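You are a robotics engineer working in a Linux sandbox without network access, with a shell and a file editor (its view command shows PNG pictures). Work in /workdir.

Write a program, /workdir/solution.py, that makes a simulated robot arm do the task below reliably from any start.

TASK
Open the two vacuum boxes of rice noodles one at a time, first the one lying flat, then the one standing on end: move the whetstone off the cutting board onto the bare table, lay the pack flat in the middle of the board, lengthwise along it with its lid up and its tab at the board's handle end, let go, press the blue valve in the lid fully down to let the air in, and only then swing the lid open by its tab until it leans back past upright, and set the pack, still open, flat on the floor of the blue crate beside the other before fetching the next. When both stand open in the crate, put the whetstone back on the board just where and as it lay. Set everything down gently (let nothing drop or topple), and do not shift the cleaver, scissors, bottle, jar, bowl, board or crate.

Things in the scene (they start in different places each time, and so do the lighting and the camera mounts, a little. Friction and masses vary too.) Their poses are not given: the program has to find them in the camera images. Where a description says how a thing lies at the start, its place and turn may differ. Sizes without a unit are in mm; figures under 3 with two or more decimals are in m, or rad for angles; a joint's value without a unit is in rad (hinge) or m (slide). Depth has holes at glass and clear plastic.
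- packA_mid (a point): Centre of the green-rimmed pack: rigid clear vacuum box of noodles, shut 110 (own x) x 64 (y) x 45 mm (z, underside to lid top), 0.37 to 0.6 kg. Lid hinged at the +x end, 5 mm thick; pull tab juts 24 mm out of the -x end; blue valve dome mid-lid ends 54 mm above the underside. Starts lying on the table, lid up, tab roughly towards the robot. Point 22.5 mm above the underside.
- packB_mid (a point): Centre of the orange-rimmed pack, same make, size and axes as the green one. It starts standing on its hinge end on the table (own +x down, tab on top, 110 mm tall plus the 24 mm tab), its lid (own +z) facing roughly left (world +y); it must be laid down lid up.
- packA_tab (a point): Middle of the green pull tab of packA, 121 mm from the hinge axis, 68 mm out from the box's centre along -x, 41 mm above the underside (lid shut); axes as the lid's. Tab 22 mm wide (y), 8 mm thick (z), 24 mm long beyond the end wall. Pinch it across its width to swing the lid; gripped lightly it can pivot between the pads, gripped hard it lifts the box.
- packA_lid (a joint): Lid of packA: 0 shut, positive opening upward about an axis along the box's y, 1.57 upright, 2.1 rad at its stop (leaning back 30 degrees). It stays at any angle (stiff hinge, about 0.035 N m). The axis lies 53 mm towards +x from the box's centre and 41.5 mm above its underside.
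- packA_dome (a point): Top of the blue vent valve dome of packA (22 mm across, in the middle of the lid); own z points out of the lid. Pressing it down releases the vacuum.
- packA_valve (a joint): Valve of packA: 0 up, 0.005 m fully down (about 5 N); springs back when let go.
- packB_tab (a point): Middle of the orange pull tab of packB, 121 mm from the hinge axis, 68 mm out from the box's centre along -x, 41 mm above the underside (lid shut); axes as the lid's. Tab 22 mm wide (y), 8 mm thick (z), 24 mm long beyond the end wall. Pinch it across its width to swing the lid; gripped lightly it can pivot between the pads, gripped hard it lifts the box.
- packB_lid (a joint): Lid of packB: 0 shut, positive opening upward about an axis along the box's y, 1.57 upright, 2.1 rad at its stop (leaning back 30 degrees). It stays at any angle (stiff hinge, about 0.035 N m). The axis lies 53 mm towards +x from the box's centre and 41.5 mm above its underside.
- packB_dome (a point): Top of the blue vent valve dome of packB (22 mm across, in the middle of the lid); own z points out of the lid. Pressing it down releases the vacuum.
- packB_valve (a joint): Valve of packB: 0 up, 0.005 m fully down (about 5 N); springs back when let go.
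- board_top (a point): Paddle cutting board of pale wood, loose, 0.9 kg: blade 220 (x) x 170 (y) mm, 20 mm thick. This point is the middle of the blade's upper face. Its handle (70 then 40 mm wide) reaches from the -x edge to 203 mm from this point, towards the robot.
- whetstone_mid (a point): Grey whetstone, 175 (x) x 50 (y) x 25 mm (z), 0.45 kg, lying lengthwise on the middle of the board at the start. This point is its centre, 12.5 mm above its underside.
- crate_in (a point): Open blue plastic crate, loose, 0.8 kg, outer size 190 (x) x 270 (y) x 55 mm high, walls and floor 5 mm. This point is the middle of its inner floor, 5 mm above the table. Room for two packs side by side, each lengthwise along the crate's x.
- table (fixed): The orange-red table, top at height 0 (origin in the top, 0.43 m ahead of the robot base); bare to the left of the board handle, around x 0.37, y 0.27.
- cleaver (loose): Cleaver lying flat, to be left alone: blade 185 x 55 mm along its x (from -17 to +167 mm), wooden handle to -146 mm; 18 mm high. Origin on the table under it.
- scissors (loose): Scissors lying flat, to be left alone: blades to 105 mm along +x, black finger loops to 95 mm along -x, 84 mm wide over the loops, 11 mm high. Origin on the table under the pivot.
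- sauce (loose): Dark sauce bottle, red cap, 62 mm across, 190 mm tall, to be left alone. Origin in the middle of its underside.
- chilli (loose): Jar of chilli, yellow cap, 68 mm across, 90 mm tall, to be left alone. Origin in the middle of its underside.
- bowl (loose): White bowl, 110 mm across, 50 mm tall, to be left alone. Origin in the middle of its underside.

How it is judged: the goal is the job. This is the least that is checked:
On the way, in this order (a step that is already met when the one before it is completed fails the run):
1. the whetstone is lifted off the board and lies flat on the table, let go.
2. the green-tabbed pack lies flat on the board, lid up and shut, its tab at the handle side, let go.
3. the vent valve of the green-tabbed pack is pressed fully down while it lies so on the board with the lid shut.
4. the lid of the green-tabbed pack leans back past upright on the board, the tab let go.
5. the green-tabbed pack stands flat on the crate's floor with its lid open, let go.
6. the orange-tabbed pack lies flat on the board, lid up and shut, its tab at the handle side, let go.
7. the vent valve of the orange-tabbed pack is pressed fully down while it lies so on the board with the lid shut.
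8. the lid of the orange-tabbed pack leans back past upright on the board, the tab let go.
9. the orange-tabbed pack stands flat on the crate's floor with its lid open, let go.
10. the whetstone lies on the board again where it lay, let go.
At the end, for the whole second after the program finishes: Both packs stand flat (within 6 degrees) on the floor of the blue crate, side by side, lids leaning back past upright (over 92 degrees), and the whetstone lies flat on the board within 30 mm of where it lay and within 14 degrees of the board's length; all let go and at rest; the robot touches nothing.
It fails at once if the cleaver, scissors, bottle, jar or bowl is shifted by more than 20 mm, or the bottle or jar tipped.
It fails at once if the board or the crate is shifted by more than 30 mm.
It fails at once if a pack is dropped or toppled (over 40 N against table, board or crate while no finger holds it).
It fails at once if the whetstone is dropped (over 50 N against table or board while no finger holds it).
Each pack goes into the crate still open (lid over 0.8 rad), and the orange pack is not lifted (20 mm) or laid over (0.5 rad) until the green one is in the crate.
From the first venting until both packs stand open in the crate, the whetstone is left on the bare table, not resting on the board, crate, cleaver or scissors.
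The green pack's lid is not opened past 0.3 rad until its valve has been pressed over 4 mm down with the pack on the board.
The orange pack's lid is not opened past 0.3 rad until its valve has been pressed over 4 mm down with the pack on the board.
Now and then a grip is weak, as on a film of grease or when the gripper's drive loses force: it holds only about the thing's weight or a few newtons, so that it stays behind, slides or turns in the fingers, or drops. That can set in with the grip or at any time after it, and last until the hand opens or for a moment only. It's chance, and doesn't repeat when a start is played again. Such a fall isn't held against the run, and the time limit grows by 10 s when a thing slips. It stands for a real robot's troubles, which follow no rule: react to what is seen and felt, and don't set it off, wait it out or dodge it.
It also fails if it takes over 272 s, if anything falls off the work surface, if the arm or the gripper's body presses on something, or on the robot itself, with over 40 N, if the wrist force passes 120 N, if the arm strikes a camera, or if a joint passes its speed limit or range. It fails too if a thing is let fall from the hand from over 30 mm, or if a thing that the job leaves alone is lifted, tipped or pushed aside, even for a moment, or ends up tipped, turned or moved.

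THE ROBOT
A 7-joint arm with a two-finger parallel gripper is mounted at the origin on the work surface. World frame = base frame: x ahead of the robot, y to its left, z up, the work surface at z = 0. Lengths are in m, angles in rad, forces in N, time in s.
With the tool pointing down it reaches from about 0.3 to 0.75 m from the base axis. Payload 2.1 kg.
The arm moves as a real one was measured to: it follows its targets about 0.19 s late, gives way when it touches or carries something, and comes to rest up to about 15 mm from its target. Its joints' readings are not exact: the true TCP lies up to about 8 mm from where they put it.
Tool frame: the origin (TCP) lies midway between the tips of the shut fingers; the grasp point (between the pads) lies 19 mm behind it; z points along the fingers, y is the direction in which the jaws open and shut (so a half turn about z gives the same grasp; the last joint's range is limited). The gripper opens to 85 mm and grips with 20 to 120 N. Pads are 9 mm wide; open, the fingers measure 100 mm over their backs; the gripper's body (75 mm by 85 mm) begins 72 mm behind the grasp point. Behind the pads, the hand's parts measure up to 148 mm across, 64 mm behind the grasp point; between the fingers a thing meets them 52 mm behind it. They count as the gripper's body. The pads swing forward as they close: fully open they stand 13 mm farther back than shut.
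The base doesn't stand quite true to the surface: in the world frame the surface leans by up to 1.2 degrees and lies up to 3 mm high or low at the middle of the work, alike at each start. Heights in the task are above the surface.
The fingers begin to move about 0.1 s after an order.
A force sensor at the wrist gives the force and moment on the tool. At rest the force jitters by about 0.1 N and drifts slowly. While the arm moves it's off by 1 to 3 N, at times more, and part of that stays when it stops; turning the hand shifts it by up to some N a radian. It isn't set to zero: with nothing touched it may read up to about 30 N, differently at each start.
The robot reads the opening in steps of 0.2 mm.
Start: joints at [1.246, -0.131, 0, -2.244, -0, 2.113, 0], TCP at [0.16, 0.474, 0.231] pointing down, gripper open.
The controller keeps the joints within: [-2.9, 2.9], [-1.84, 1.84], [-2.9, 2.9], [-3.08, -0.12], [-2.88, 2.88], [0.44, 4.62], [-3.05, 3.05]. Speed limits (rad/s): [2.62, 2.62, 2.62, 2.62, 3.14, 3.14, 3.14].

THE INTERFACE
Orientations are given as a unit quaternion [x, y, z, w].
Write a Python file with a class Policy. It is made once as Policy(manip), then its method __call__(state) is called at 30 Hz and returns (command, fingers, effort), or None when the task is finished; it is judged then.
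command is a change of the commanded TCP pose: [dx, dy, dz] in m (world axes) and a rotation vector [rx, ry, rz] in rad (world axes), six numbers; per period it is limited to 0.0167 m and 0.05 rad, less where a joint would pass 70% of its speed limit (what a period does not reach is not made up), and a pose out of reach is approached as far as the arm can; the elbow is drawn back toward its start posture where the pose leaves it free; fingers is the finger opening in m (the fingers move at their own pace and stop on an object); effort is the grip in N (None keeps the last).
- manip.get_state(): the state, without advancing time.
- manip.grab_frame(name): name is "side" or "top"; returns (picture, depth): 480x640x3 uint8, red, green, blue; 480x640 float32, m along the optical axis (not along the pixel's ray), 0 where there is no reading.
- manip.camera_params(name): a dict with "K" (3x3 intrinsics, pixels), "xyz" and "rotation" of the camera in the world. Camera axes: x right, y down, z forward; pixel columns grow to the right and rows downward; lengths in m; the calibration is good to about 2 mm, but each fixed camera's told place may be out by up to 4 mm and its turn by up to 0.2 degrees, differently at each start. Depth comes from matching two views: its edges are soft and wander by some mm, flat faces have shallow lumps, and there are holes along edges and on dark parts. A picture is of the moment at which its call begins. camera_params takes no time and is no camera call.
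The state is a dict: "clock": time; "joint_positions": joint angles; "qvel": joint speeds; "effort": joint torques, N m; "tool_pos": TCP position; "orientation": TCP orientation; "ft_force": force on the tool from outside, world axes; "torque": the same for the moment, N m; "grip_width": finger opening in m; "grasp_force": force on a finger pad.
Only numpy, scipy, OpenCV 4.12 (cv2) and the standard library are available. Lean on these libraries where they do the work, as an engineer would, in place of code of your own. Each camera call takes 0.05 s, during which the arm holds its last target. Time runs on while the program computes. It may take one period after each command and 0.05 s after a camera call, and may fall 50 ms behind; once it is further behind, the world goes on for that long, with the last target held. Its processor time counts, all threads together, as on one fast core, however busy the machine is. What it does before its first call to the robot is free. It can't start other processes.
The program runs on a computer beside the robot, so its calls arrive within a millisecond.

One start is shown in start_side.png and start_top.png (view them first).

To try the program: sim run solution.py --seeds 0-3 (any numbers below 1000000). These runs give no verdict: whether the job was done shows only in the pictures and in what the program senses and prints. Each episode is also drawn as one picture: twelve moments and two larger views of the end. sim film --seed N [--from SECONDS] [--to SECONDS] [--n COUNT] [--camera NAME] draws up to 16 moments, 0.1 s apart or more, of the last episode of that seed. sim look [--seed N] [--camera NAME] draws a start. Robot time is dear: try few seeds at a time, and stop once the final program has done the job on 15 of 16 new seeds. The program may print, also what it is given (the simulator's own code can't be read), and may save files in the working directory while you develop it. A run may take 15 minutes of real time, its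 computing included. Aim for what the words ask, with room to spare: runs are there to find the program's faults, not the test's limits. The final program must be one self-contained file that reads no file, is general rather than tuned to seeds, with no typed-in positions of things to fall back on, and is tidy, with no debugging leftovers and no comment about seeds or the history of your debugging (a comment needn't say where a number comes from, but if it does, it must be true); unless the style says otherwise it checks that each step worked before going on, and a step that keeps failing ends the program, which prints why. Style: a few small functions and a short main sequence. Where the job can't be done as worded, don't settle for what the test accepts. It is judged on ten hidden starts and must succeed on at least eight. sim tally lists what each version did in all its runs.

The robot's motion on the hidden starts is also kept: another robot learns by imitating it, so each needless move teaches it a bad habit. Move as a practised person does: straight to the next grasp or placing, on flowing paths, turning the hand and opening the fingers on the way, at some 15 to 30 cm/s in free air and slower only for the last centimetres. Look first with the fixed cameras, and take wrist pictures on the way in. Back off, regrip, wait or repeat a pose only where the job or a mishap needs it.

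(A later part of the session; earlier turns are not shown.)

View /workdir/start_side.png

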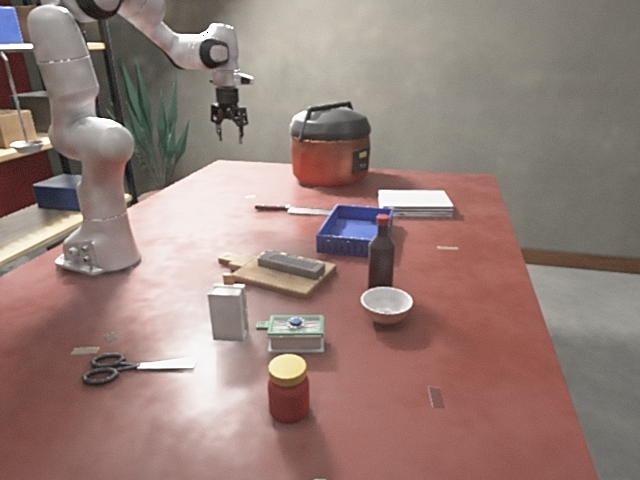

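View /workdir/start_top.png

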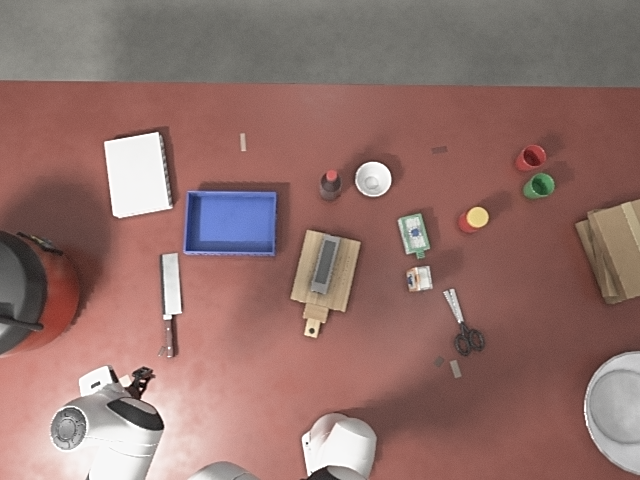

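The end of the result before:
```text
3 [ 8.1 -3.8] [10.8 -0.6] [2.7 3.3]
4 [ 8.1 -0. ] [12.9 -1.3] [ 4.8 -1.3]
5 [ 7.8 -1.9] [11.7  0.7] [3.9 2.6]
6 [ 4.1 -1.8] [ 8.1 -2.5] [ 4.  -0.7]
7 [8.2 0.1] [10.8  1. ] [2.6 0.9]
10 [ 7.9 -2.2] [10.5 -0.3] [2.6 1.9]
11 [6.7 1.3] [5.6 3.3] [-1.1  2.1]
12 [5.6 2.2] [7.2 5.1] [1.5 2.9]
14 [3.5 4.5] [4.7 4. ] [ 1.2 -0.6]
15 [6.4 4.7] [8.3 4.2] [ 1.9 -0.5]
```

```bash
cd /workdir && sim run solution.py --seeds 104-107; sim tally | tail -1
```

```text
seed 104: ran (55.54 s, 0.39 s of it while the program computed)
  peaks (forces smoothed over 0.04 s; joint_speed as a share of its limit): {'wrist_N': 17.18, 'joint_speed': 0.46}
seed 105: ran (54.06 s, 0.31 s of it while the program computed)
  peaks (forces smoothed over 0.04 s; joint_speed as a share of its limit): {'wrist_N': 16.45, 'joint_speed': 0.42}
seed 106: ran (54.55 s, 0.33 s of it while the program computed)
  peaks (forces smoothed over 0.04 s; joint_speed as a share of its limit): {'wrist_N': 14.45, 'joint_speed': 0.45}
seed 107: ran (54.71 s, 0.33 s of it while the program computed)
  peaks (forces smoothed over 0.04 s; joint_speed as a share of its limit): {'wrist_N': 16.25, 'joint_speed': 0.47}
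seed 104 drawn, picture: /workdir/pics/film_53_104.png
seed 105 drawn, picture: /workdir/pics/film_53_105.png
seed 106 drawn, picture: /workdir/pics/film_53_106.png
seed 107 drawn, picture: /workdir/pics/film_53_107.png
4 run
version 10, solution.py as it stands: 8 runs, on seeds 100-107; peak wrist force 17 N, highest fall 0 mm, largest shift of a thing to be left alone 7 mm
```

View /workdir/pics/film_53_104.png

View /workdir/pics/film_53_105.png

View /workdir/pics/film_53_106.png

View /workdir/pics/film_53_107.png

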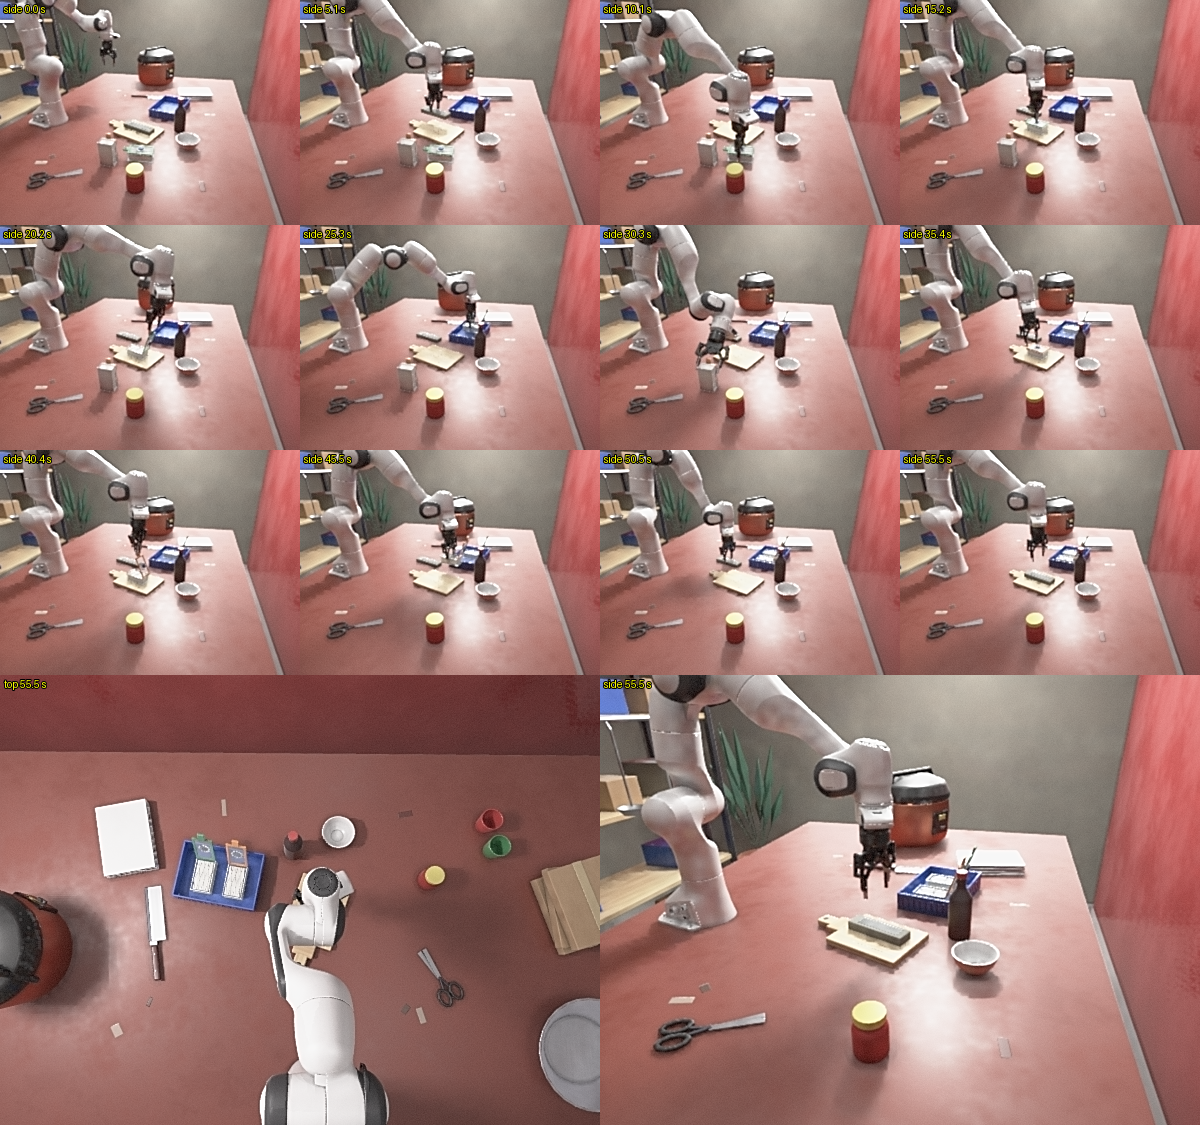

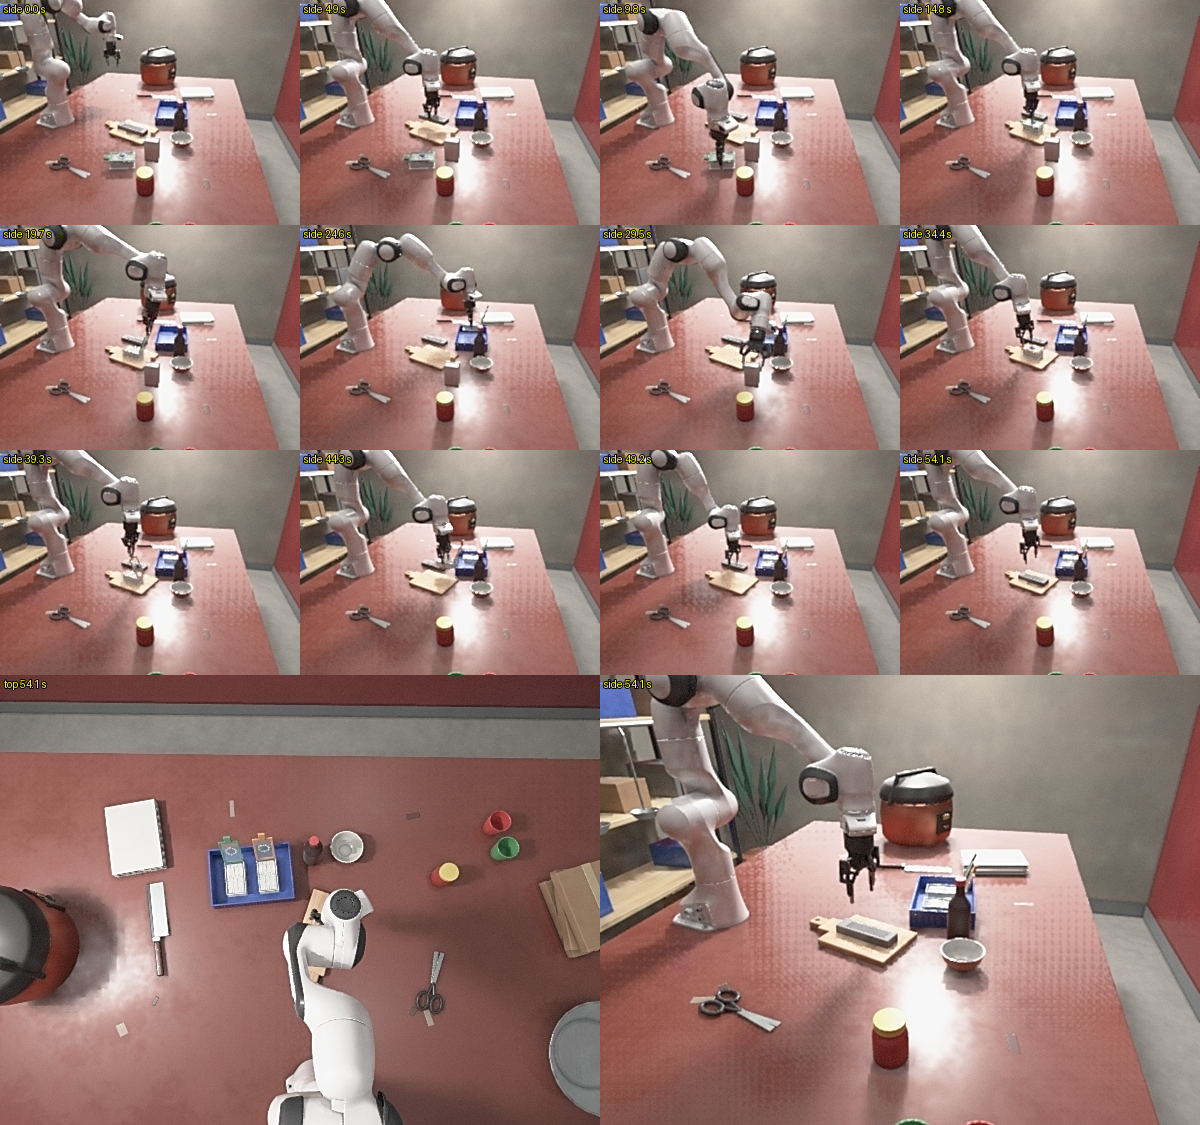

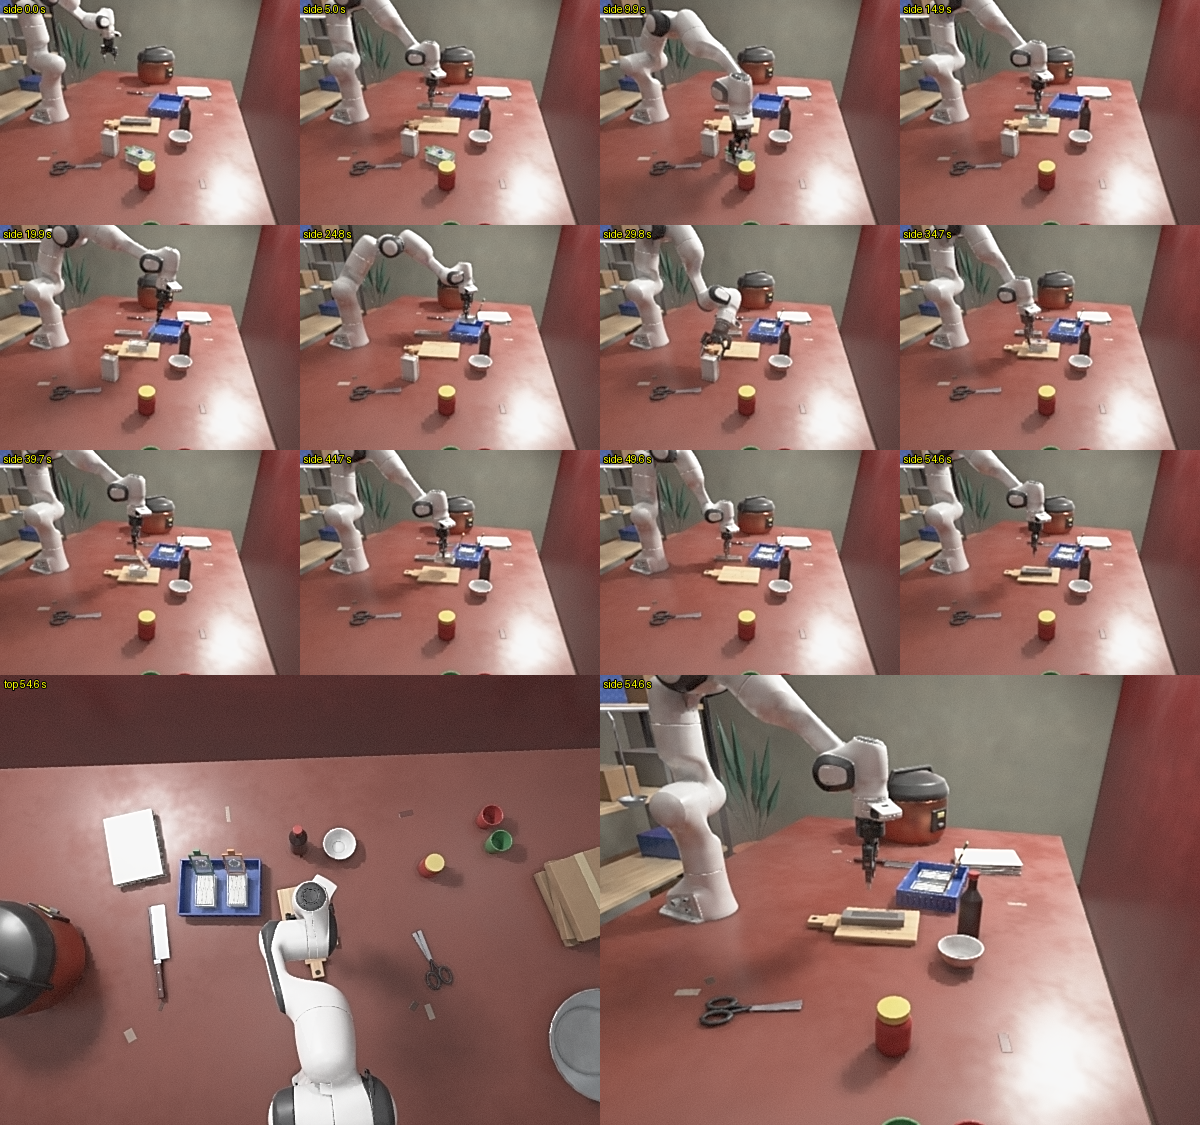

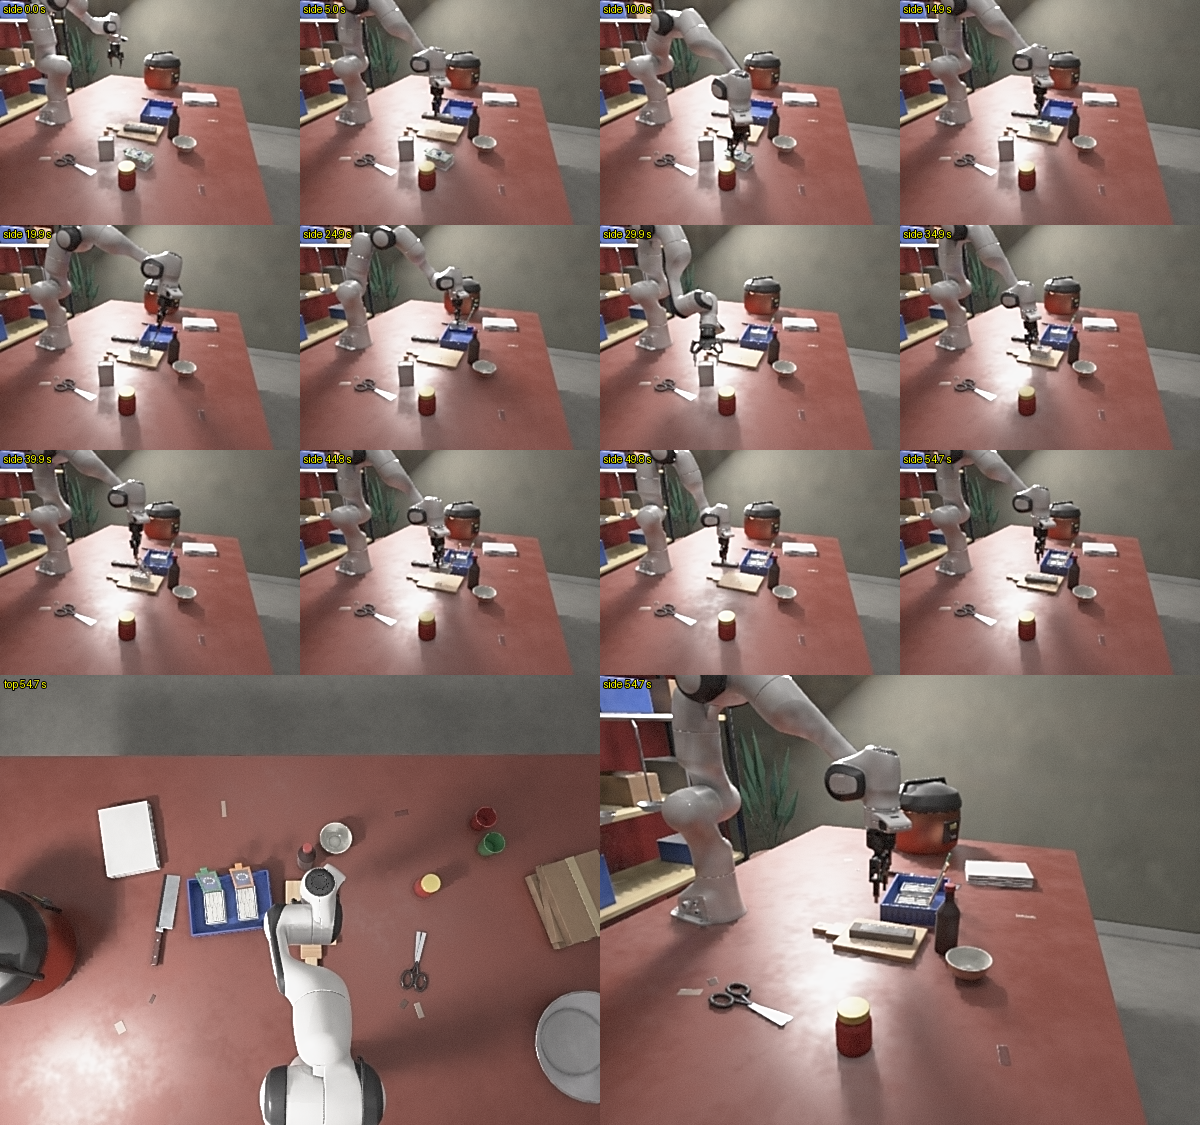

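```bash
cd /workdir && sim run solution.py --seeds 108-111; sim tally | tail -1
```

```text
seed 108: ran (55.51 s, 0.36 s of it while the program computed)
  peaks (forces smoothed over 0.04 s; joint_speed as a share of its limit): {'wrist_N': 15.93, 'joint_speed': 0.45}
seed 109: ran (56.33 s, 0.57 s of it while the program computed)
  peaks (forces smoothed over 0.04 s; joint_speed as a share of its limit): {'wrist_N': 14.84, 'joint_speed': 0.43}
seed 110: ran (54.33 s, 0.44 s of it while the program computed)
  peaks (forces smoothed over 0.04 s; joint_speed as a share of its limit): {'wrist_N': 15.05, 'joint_speed': 0.44}
seed 111: ran (55.29 s, 0.38 s of it while the program computed)
  peaks (forces smoothed over 0.04 s; joint_speed as a share of its limit): {'wrist_N': 16.05, 'joint_speed': 0.44}
seed 108 drawn, picture: /workdir/pics/film_57_108.png
seed 109 drawn, picture: /workdir/pics/film_57_109.png
seed 110 drawn, picture: /workdir/pics/film_57_110.png
seed 111 drawn, picture: /workdir/pics/film_57_111.png
4 run
version 10, solution.py as it stands: 12 runs, on seeds 100-111; peak wrist force 17 N, highest fall 0 mm, largest shift of a thing to be left alone 7 mm
```

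View /workdir/pics/film_57_108.png

View /workdir/pics/film_57_109.png

View /workdir/pics/film_57_110.png

View /workdir/pics/film_57_111.png

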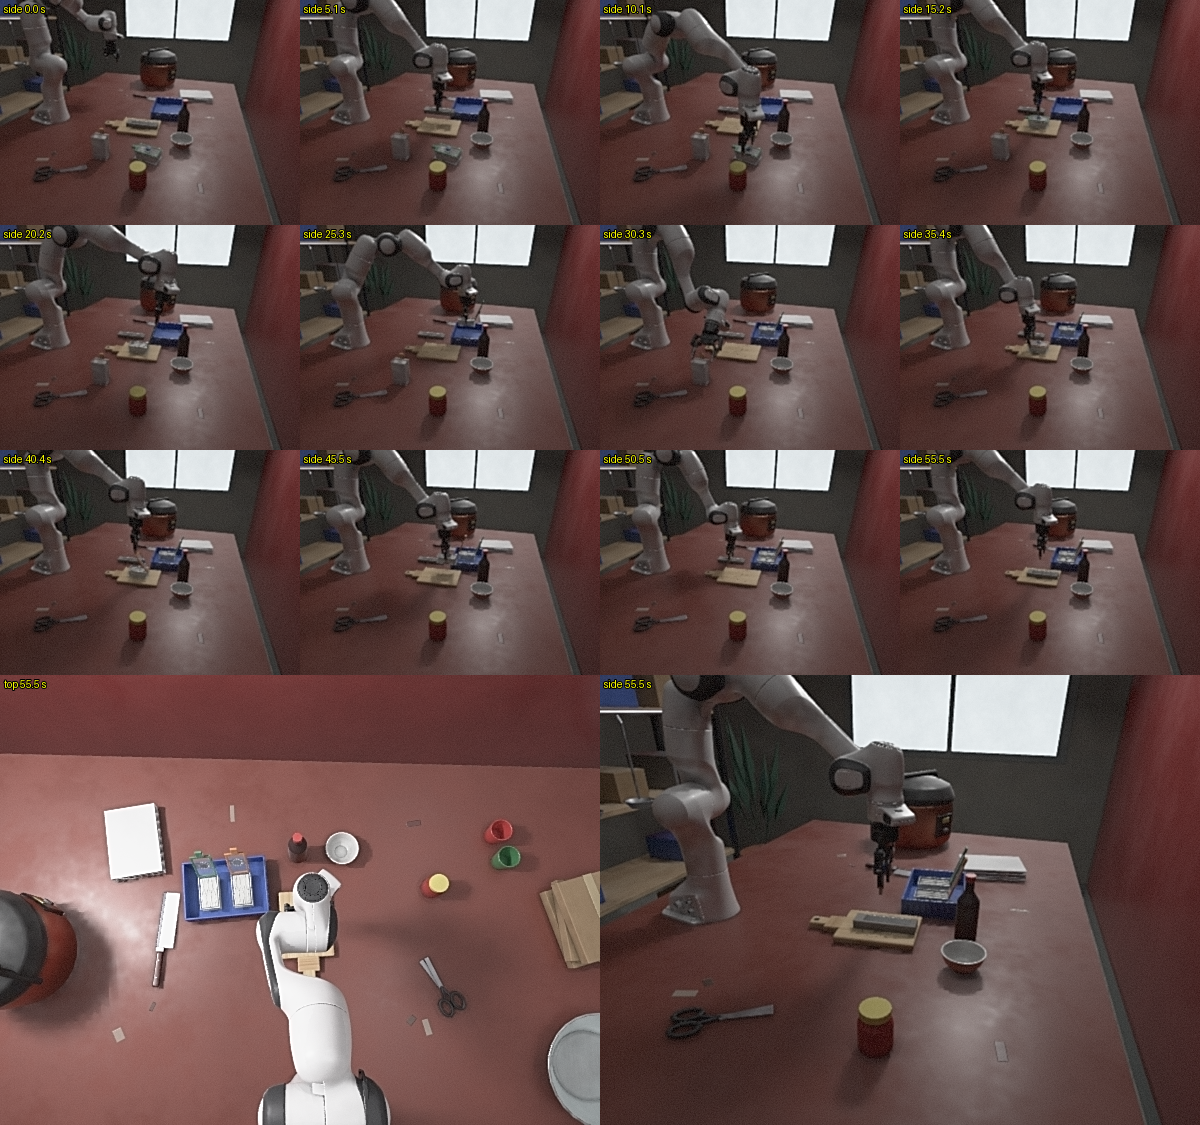

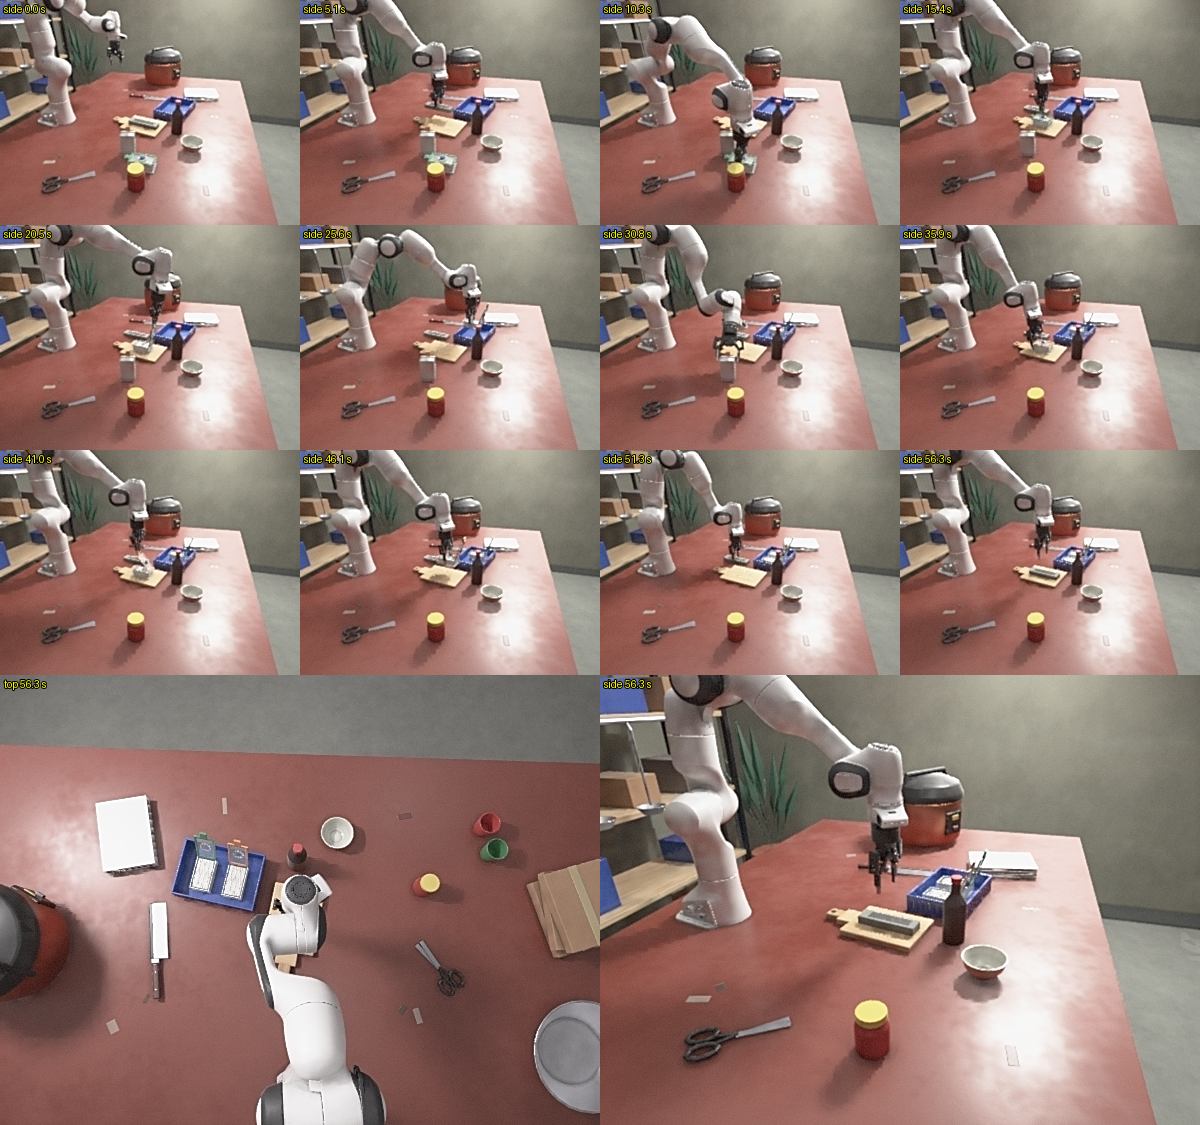

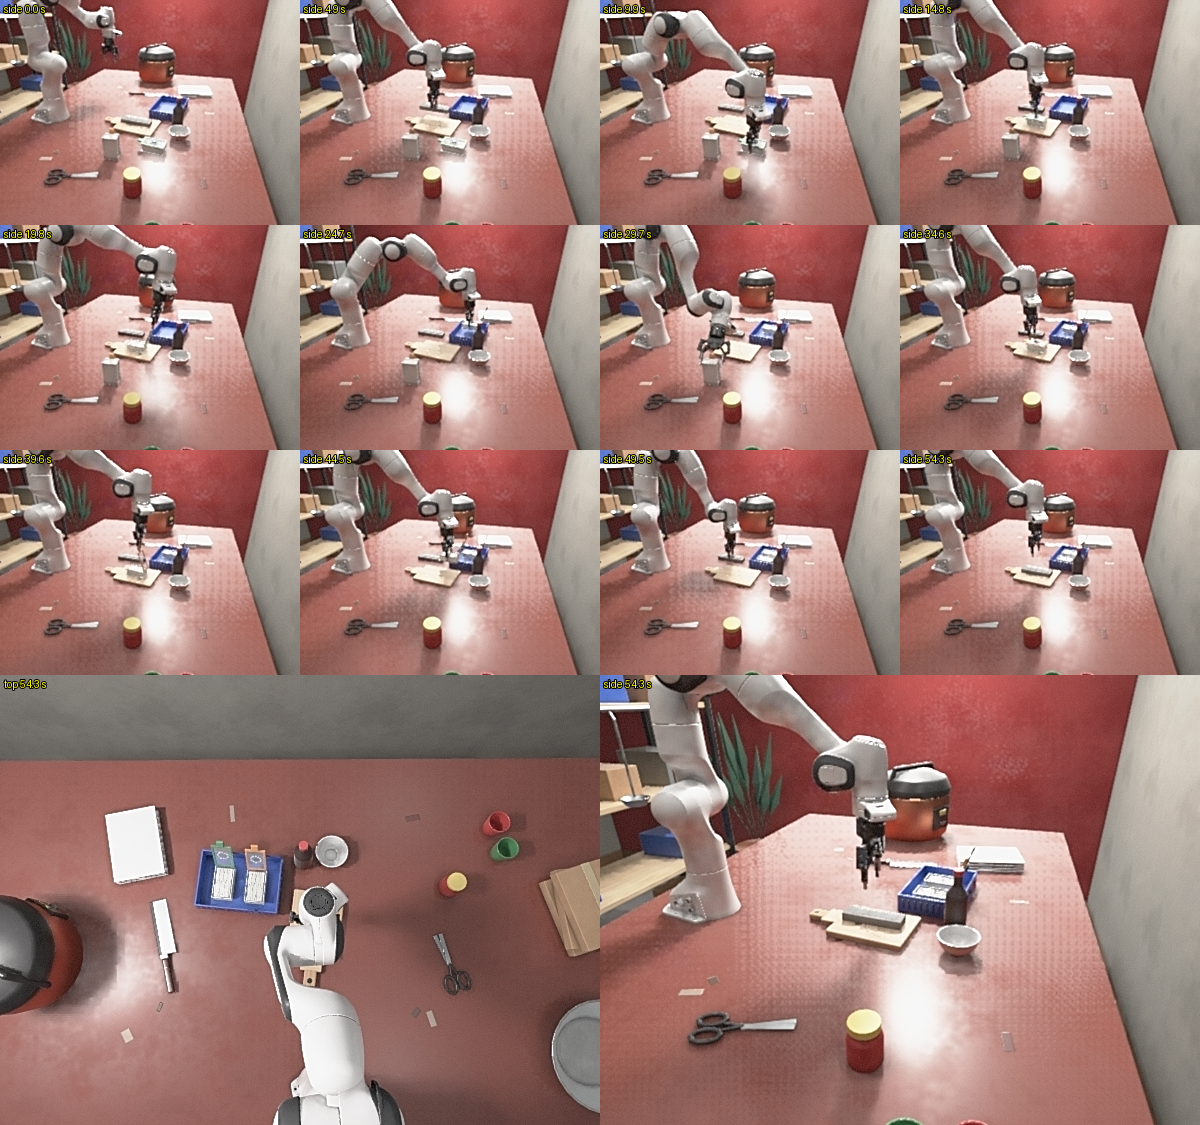

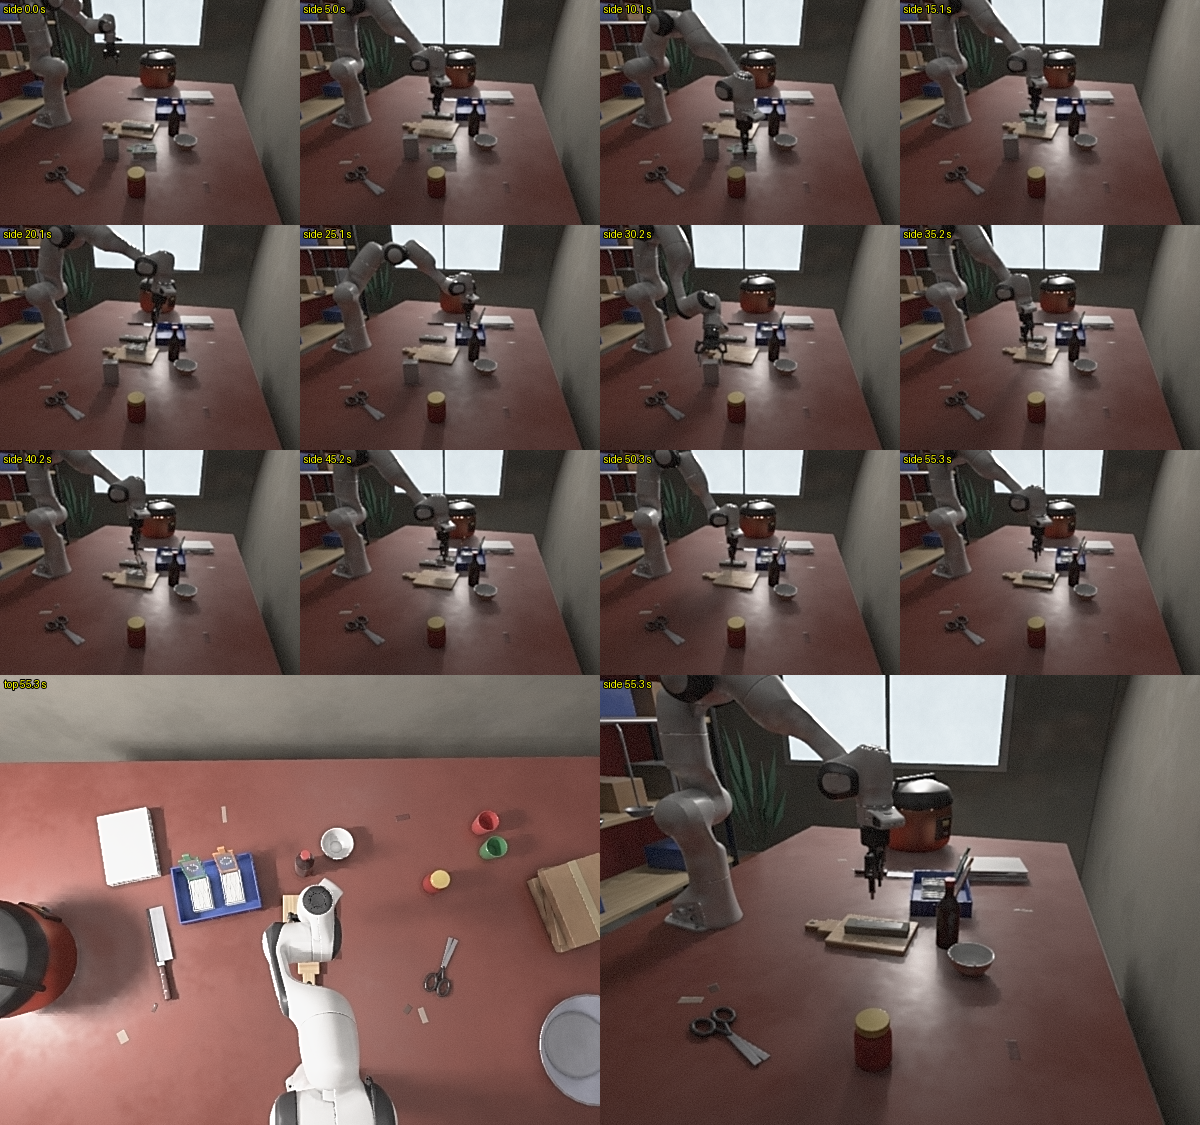

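```bash
cd /workdir && sim run solution.py --seeds 112-115; sim tally | tail -1
```

```text
seed 112: ran (55.57 s, 0.42 s of it while the program computed)
  peaks (forces smoothed over 0.04 s; joint_speed as a share of its limit): {'wrist_N': 18.22, 'joint_speed': 0.45}
seed 113: ran (54.48 s, 0.43 s of it while the program computed)
  peaks (forces smoothed over 0.04 s; joint_speed as a share of its limit): {'wrist_N': 15.0, 'joint_speed': 0.43}
seed 114: ran (55.69 s, 0.47 s of it while the program computed)
  peaks (forces smoothed over 0.04 s; joint_speed as a share of its limit): {'wrist_N': 19.01, 'joint_speed': 0.45}
seed 115: ran (55.36 s, 0.38 s of it while the program computed)
  peaks (forces smoothed over 0.04 s; joint_speed as a share of its limit): {'wrist_N': 18.74, 'joint_speed': 0.43}
seed 112 drawn, picture: /workdir/pics/film_61_112.png
seed 113 drawn, picture: /workdir/pics/film_61_113.png
seed 114 drawn, picture: /workdir/pics/film_61_114.png
seed 115 drawn, picture: /workdir/pics/film_61_115.png
4 run
version 10, solution.py as it stands: 16 runs, on seeds 100-115; peak wrist force 19 N, highest fall 0 mm, largest shift of a thing to be left alone 7 mm
```

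View /workdir/pics/film_61_112.png

View /workdir/pics/film_61_113.png

View /workdir/pics/film_61_114.png

View /workdir/pics/film_61_115.png

```bash
cd /workdir && md5sum solution.py && grep -nE "open\(|pickle|seed|import " solution.py; wc -l solution.py
```

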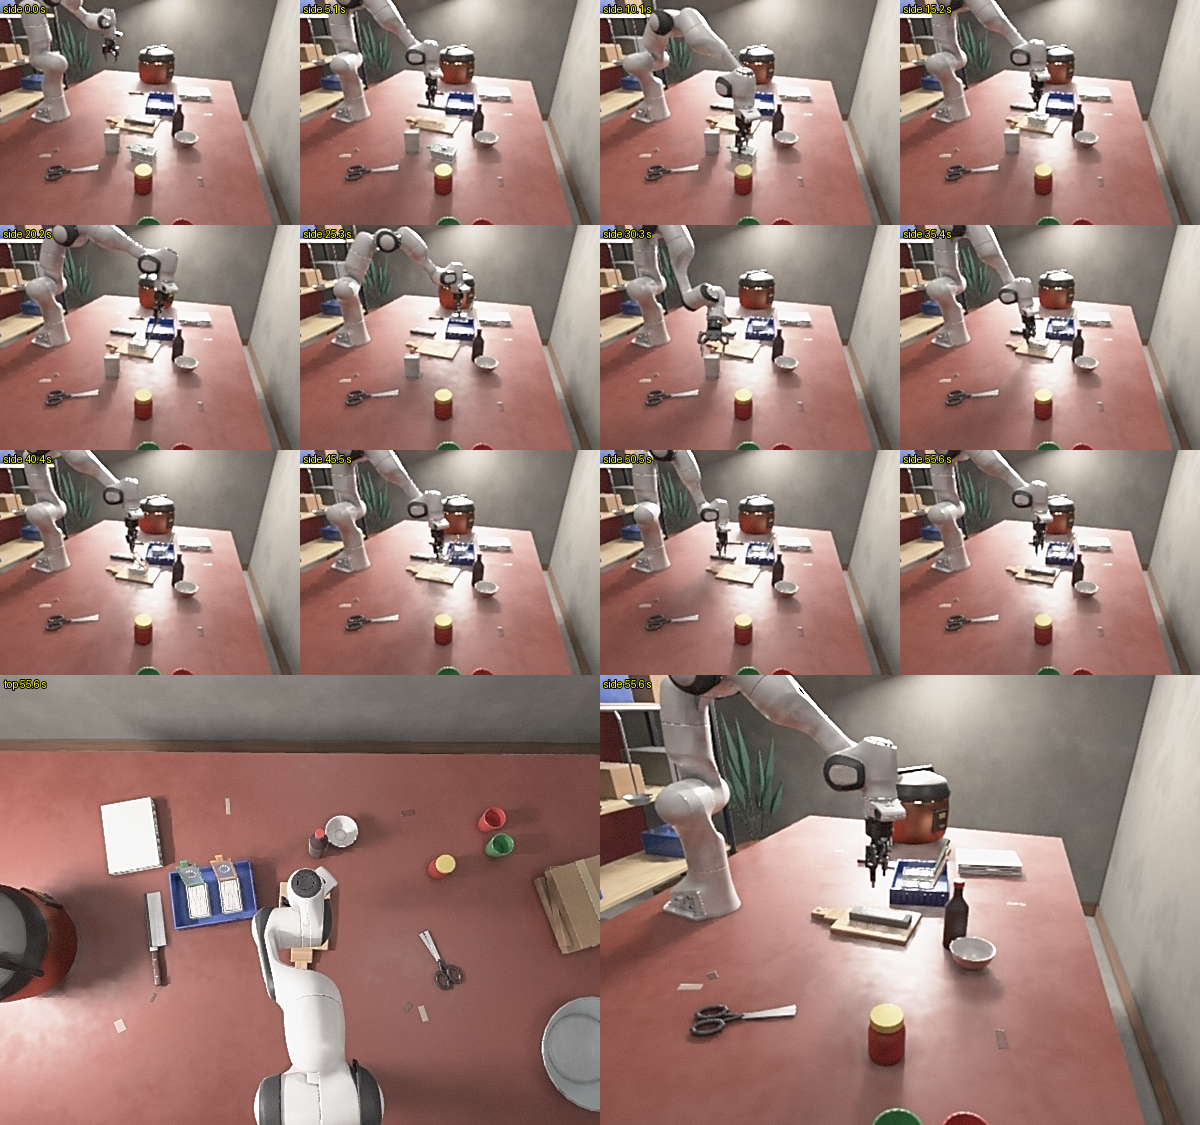

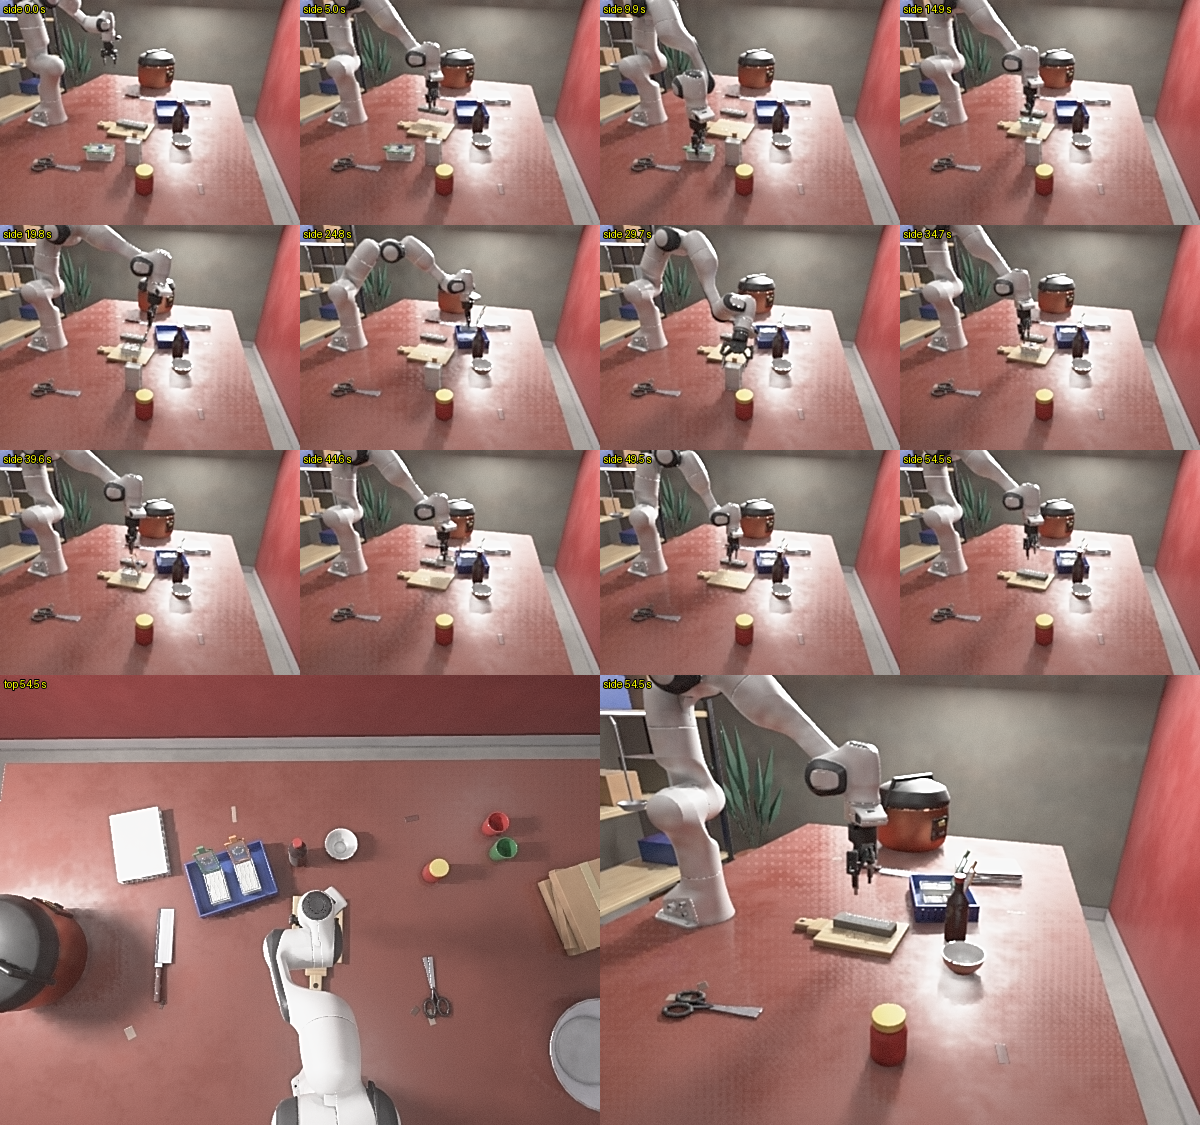

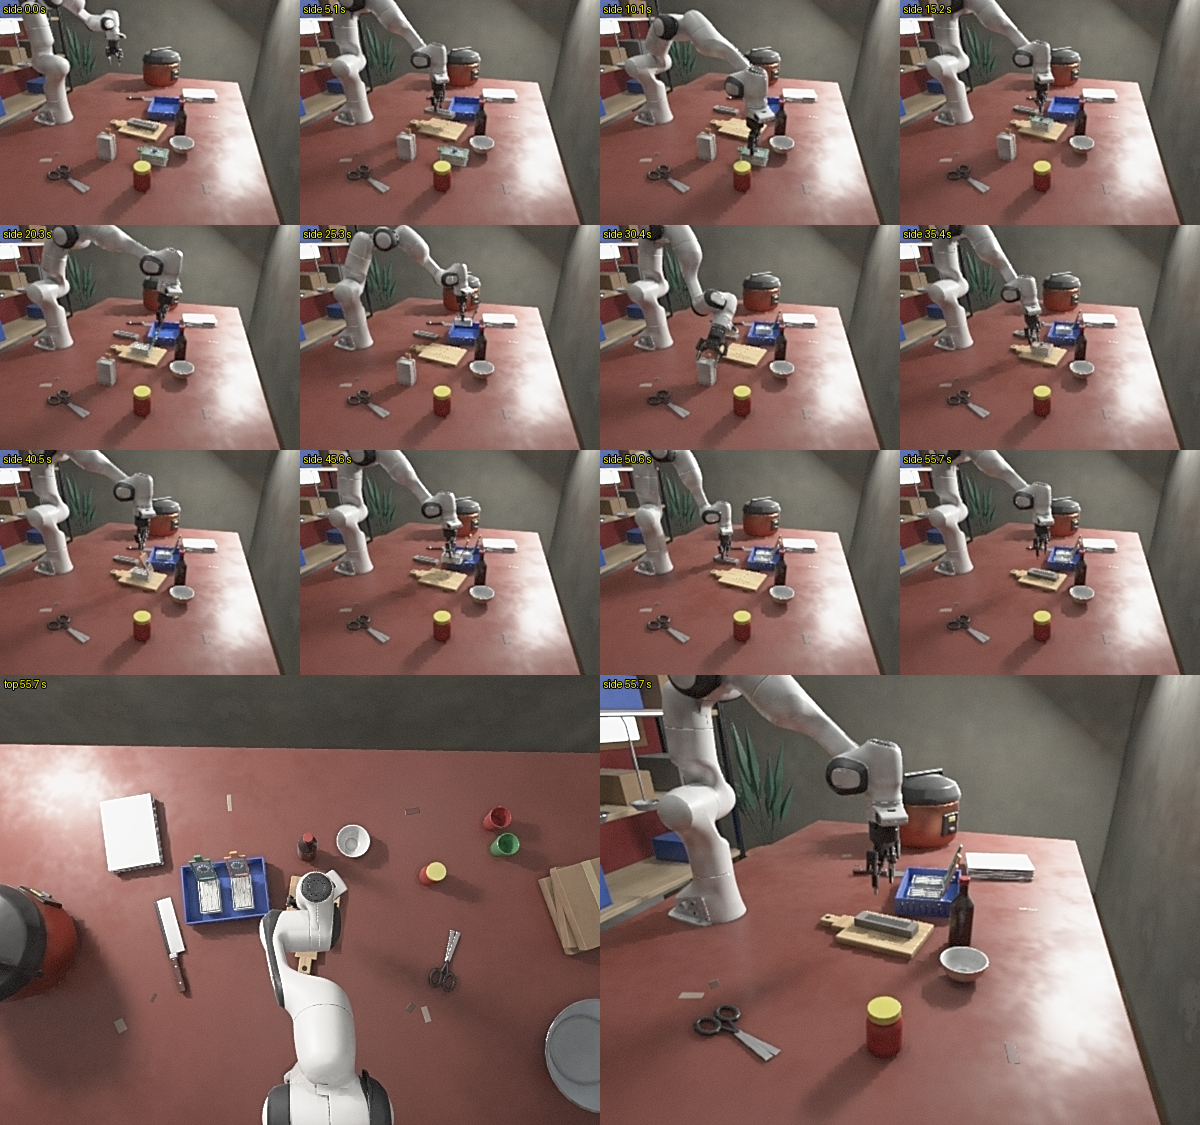

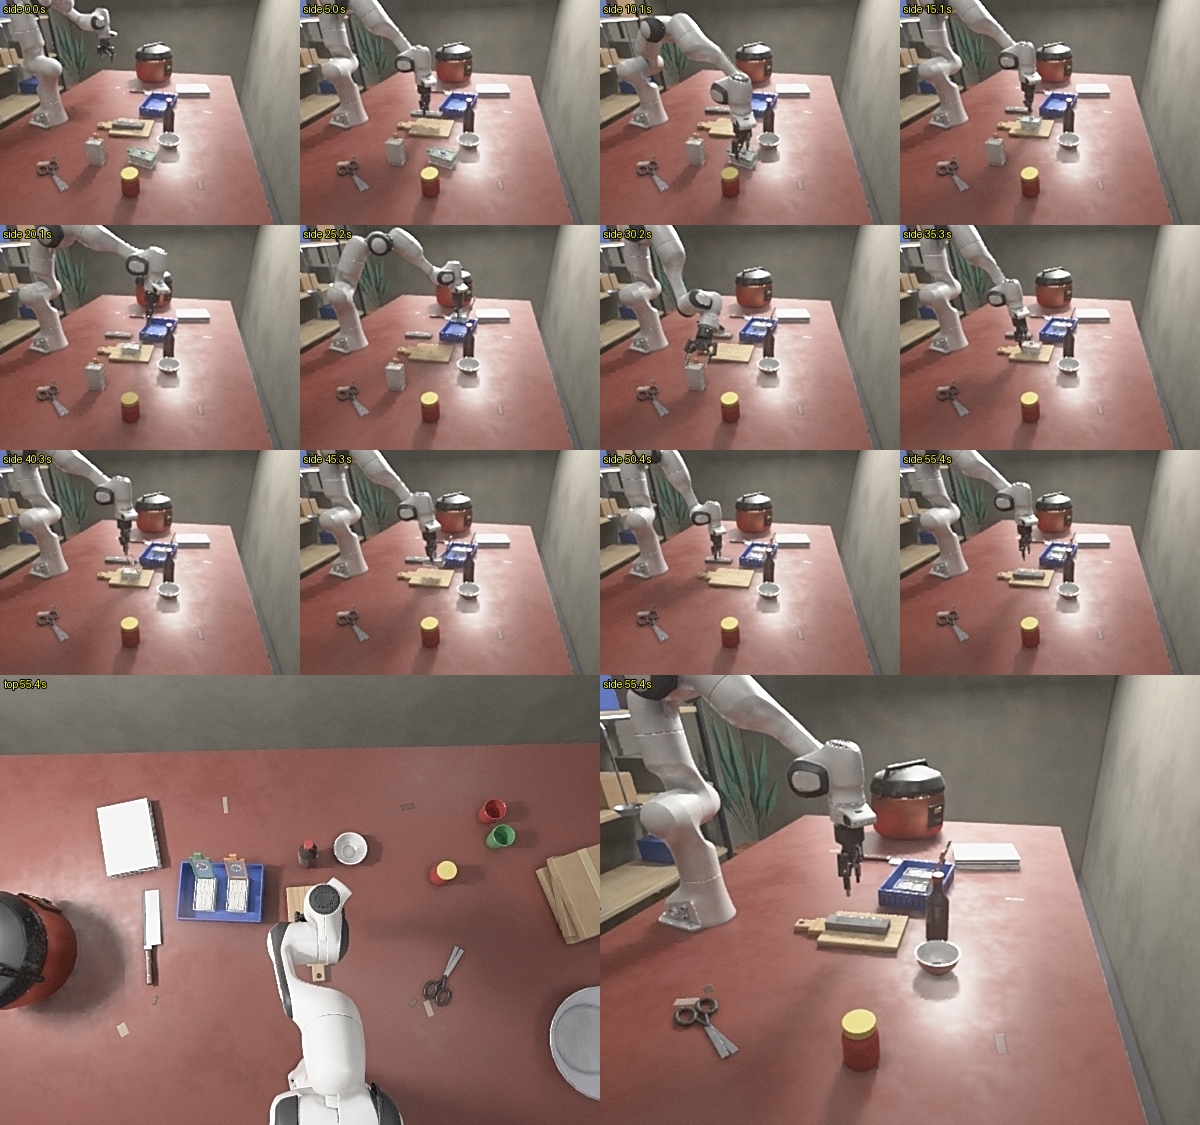

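```text
0e4404185f49cc490fef532a1cd8a82d  solution.py
8:from collections import Counter, deque
9:from itertools import product
11:import cv2
12:import numpy as np
13:from numpy.linalg import inv, norm
14:from scipy.ndimage import gaussian_filter1d
15:from scipy.optimize import least_squares, minimize
16:from scipy.spatial import cKDTree
17:from scipy.spatial.transform import Rotation
1056 solution.py
```

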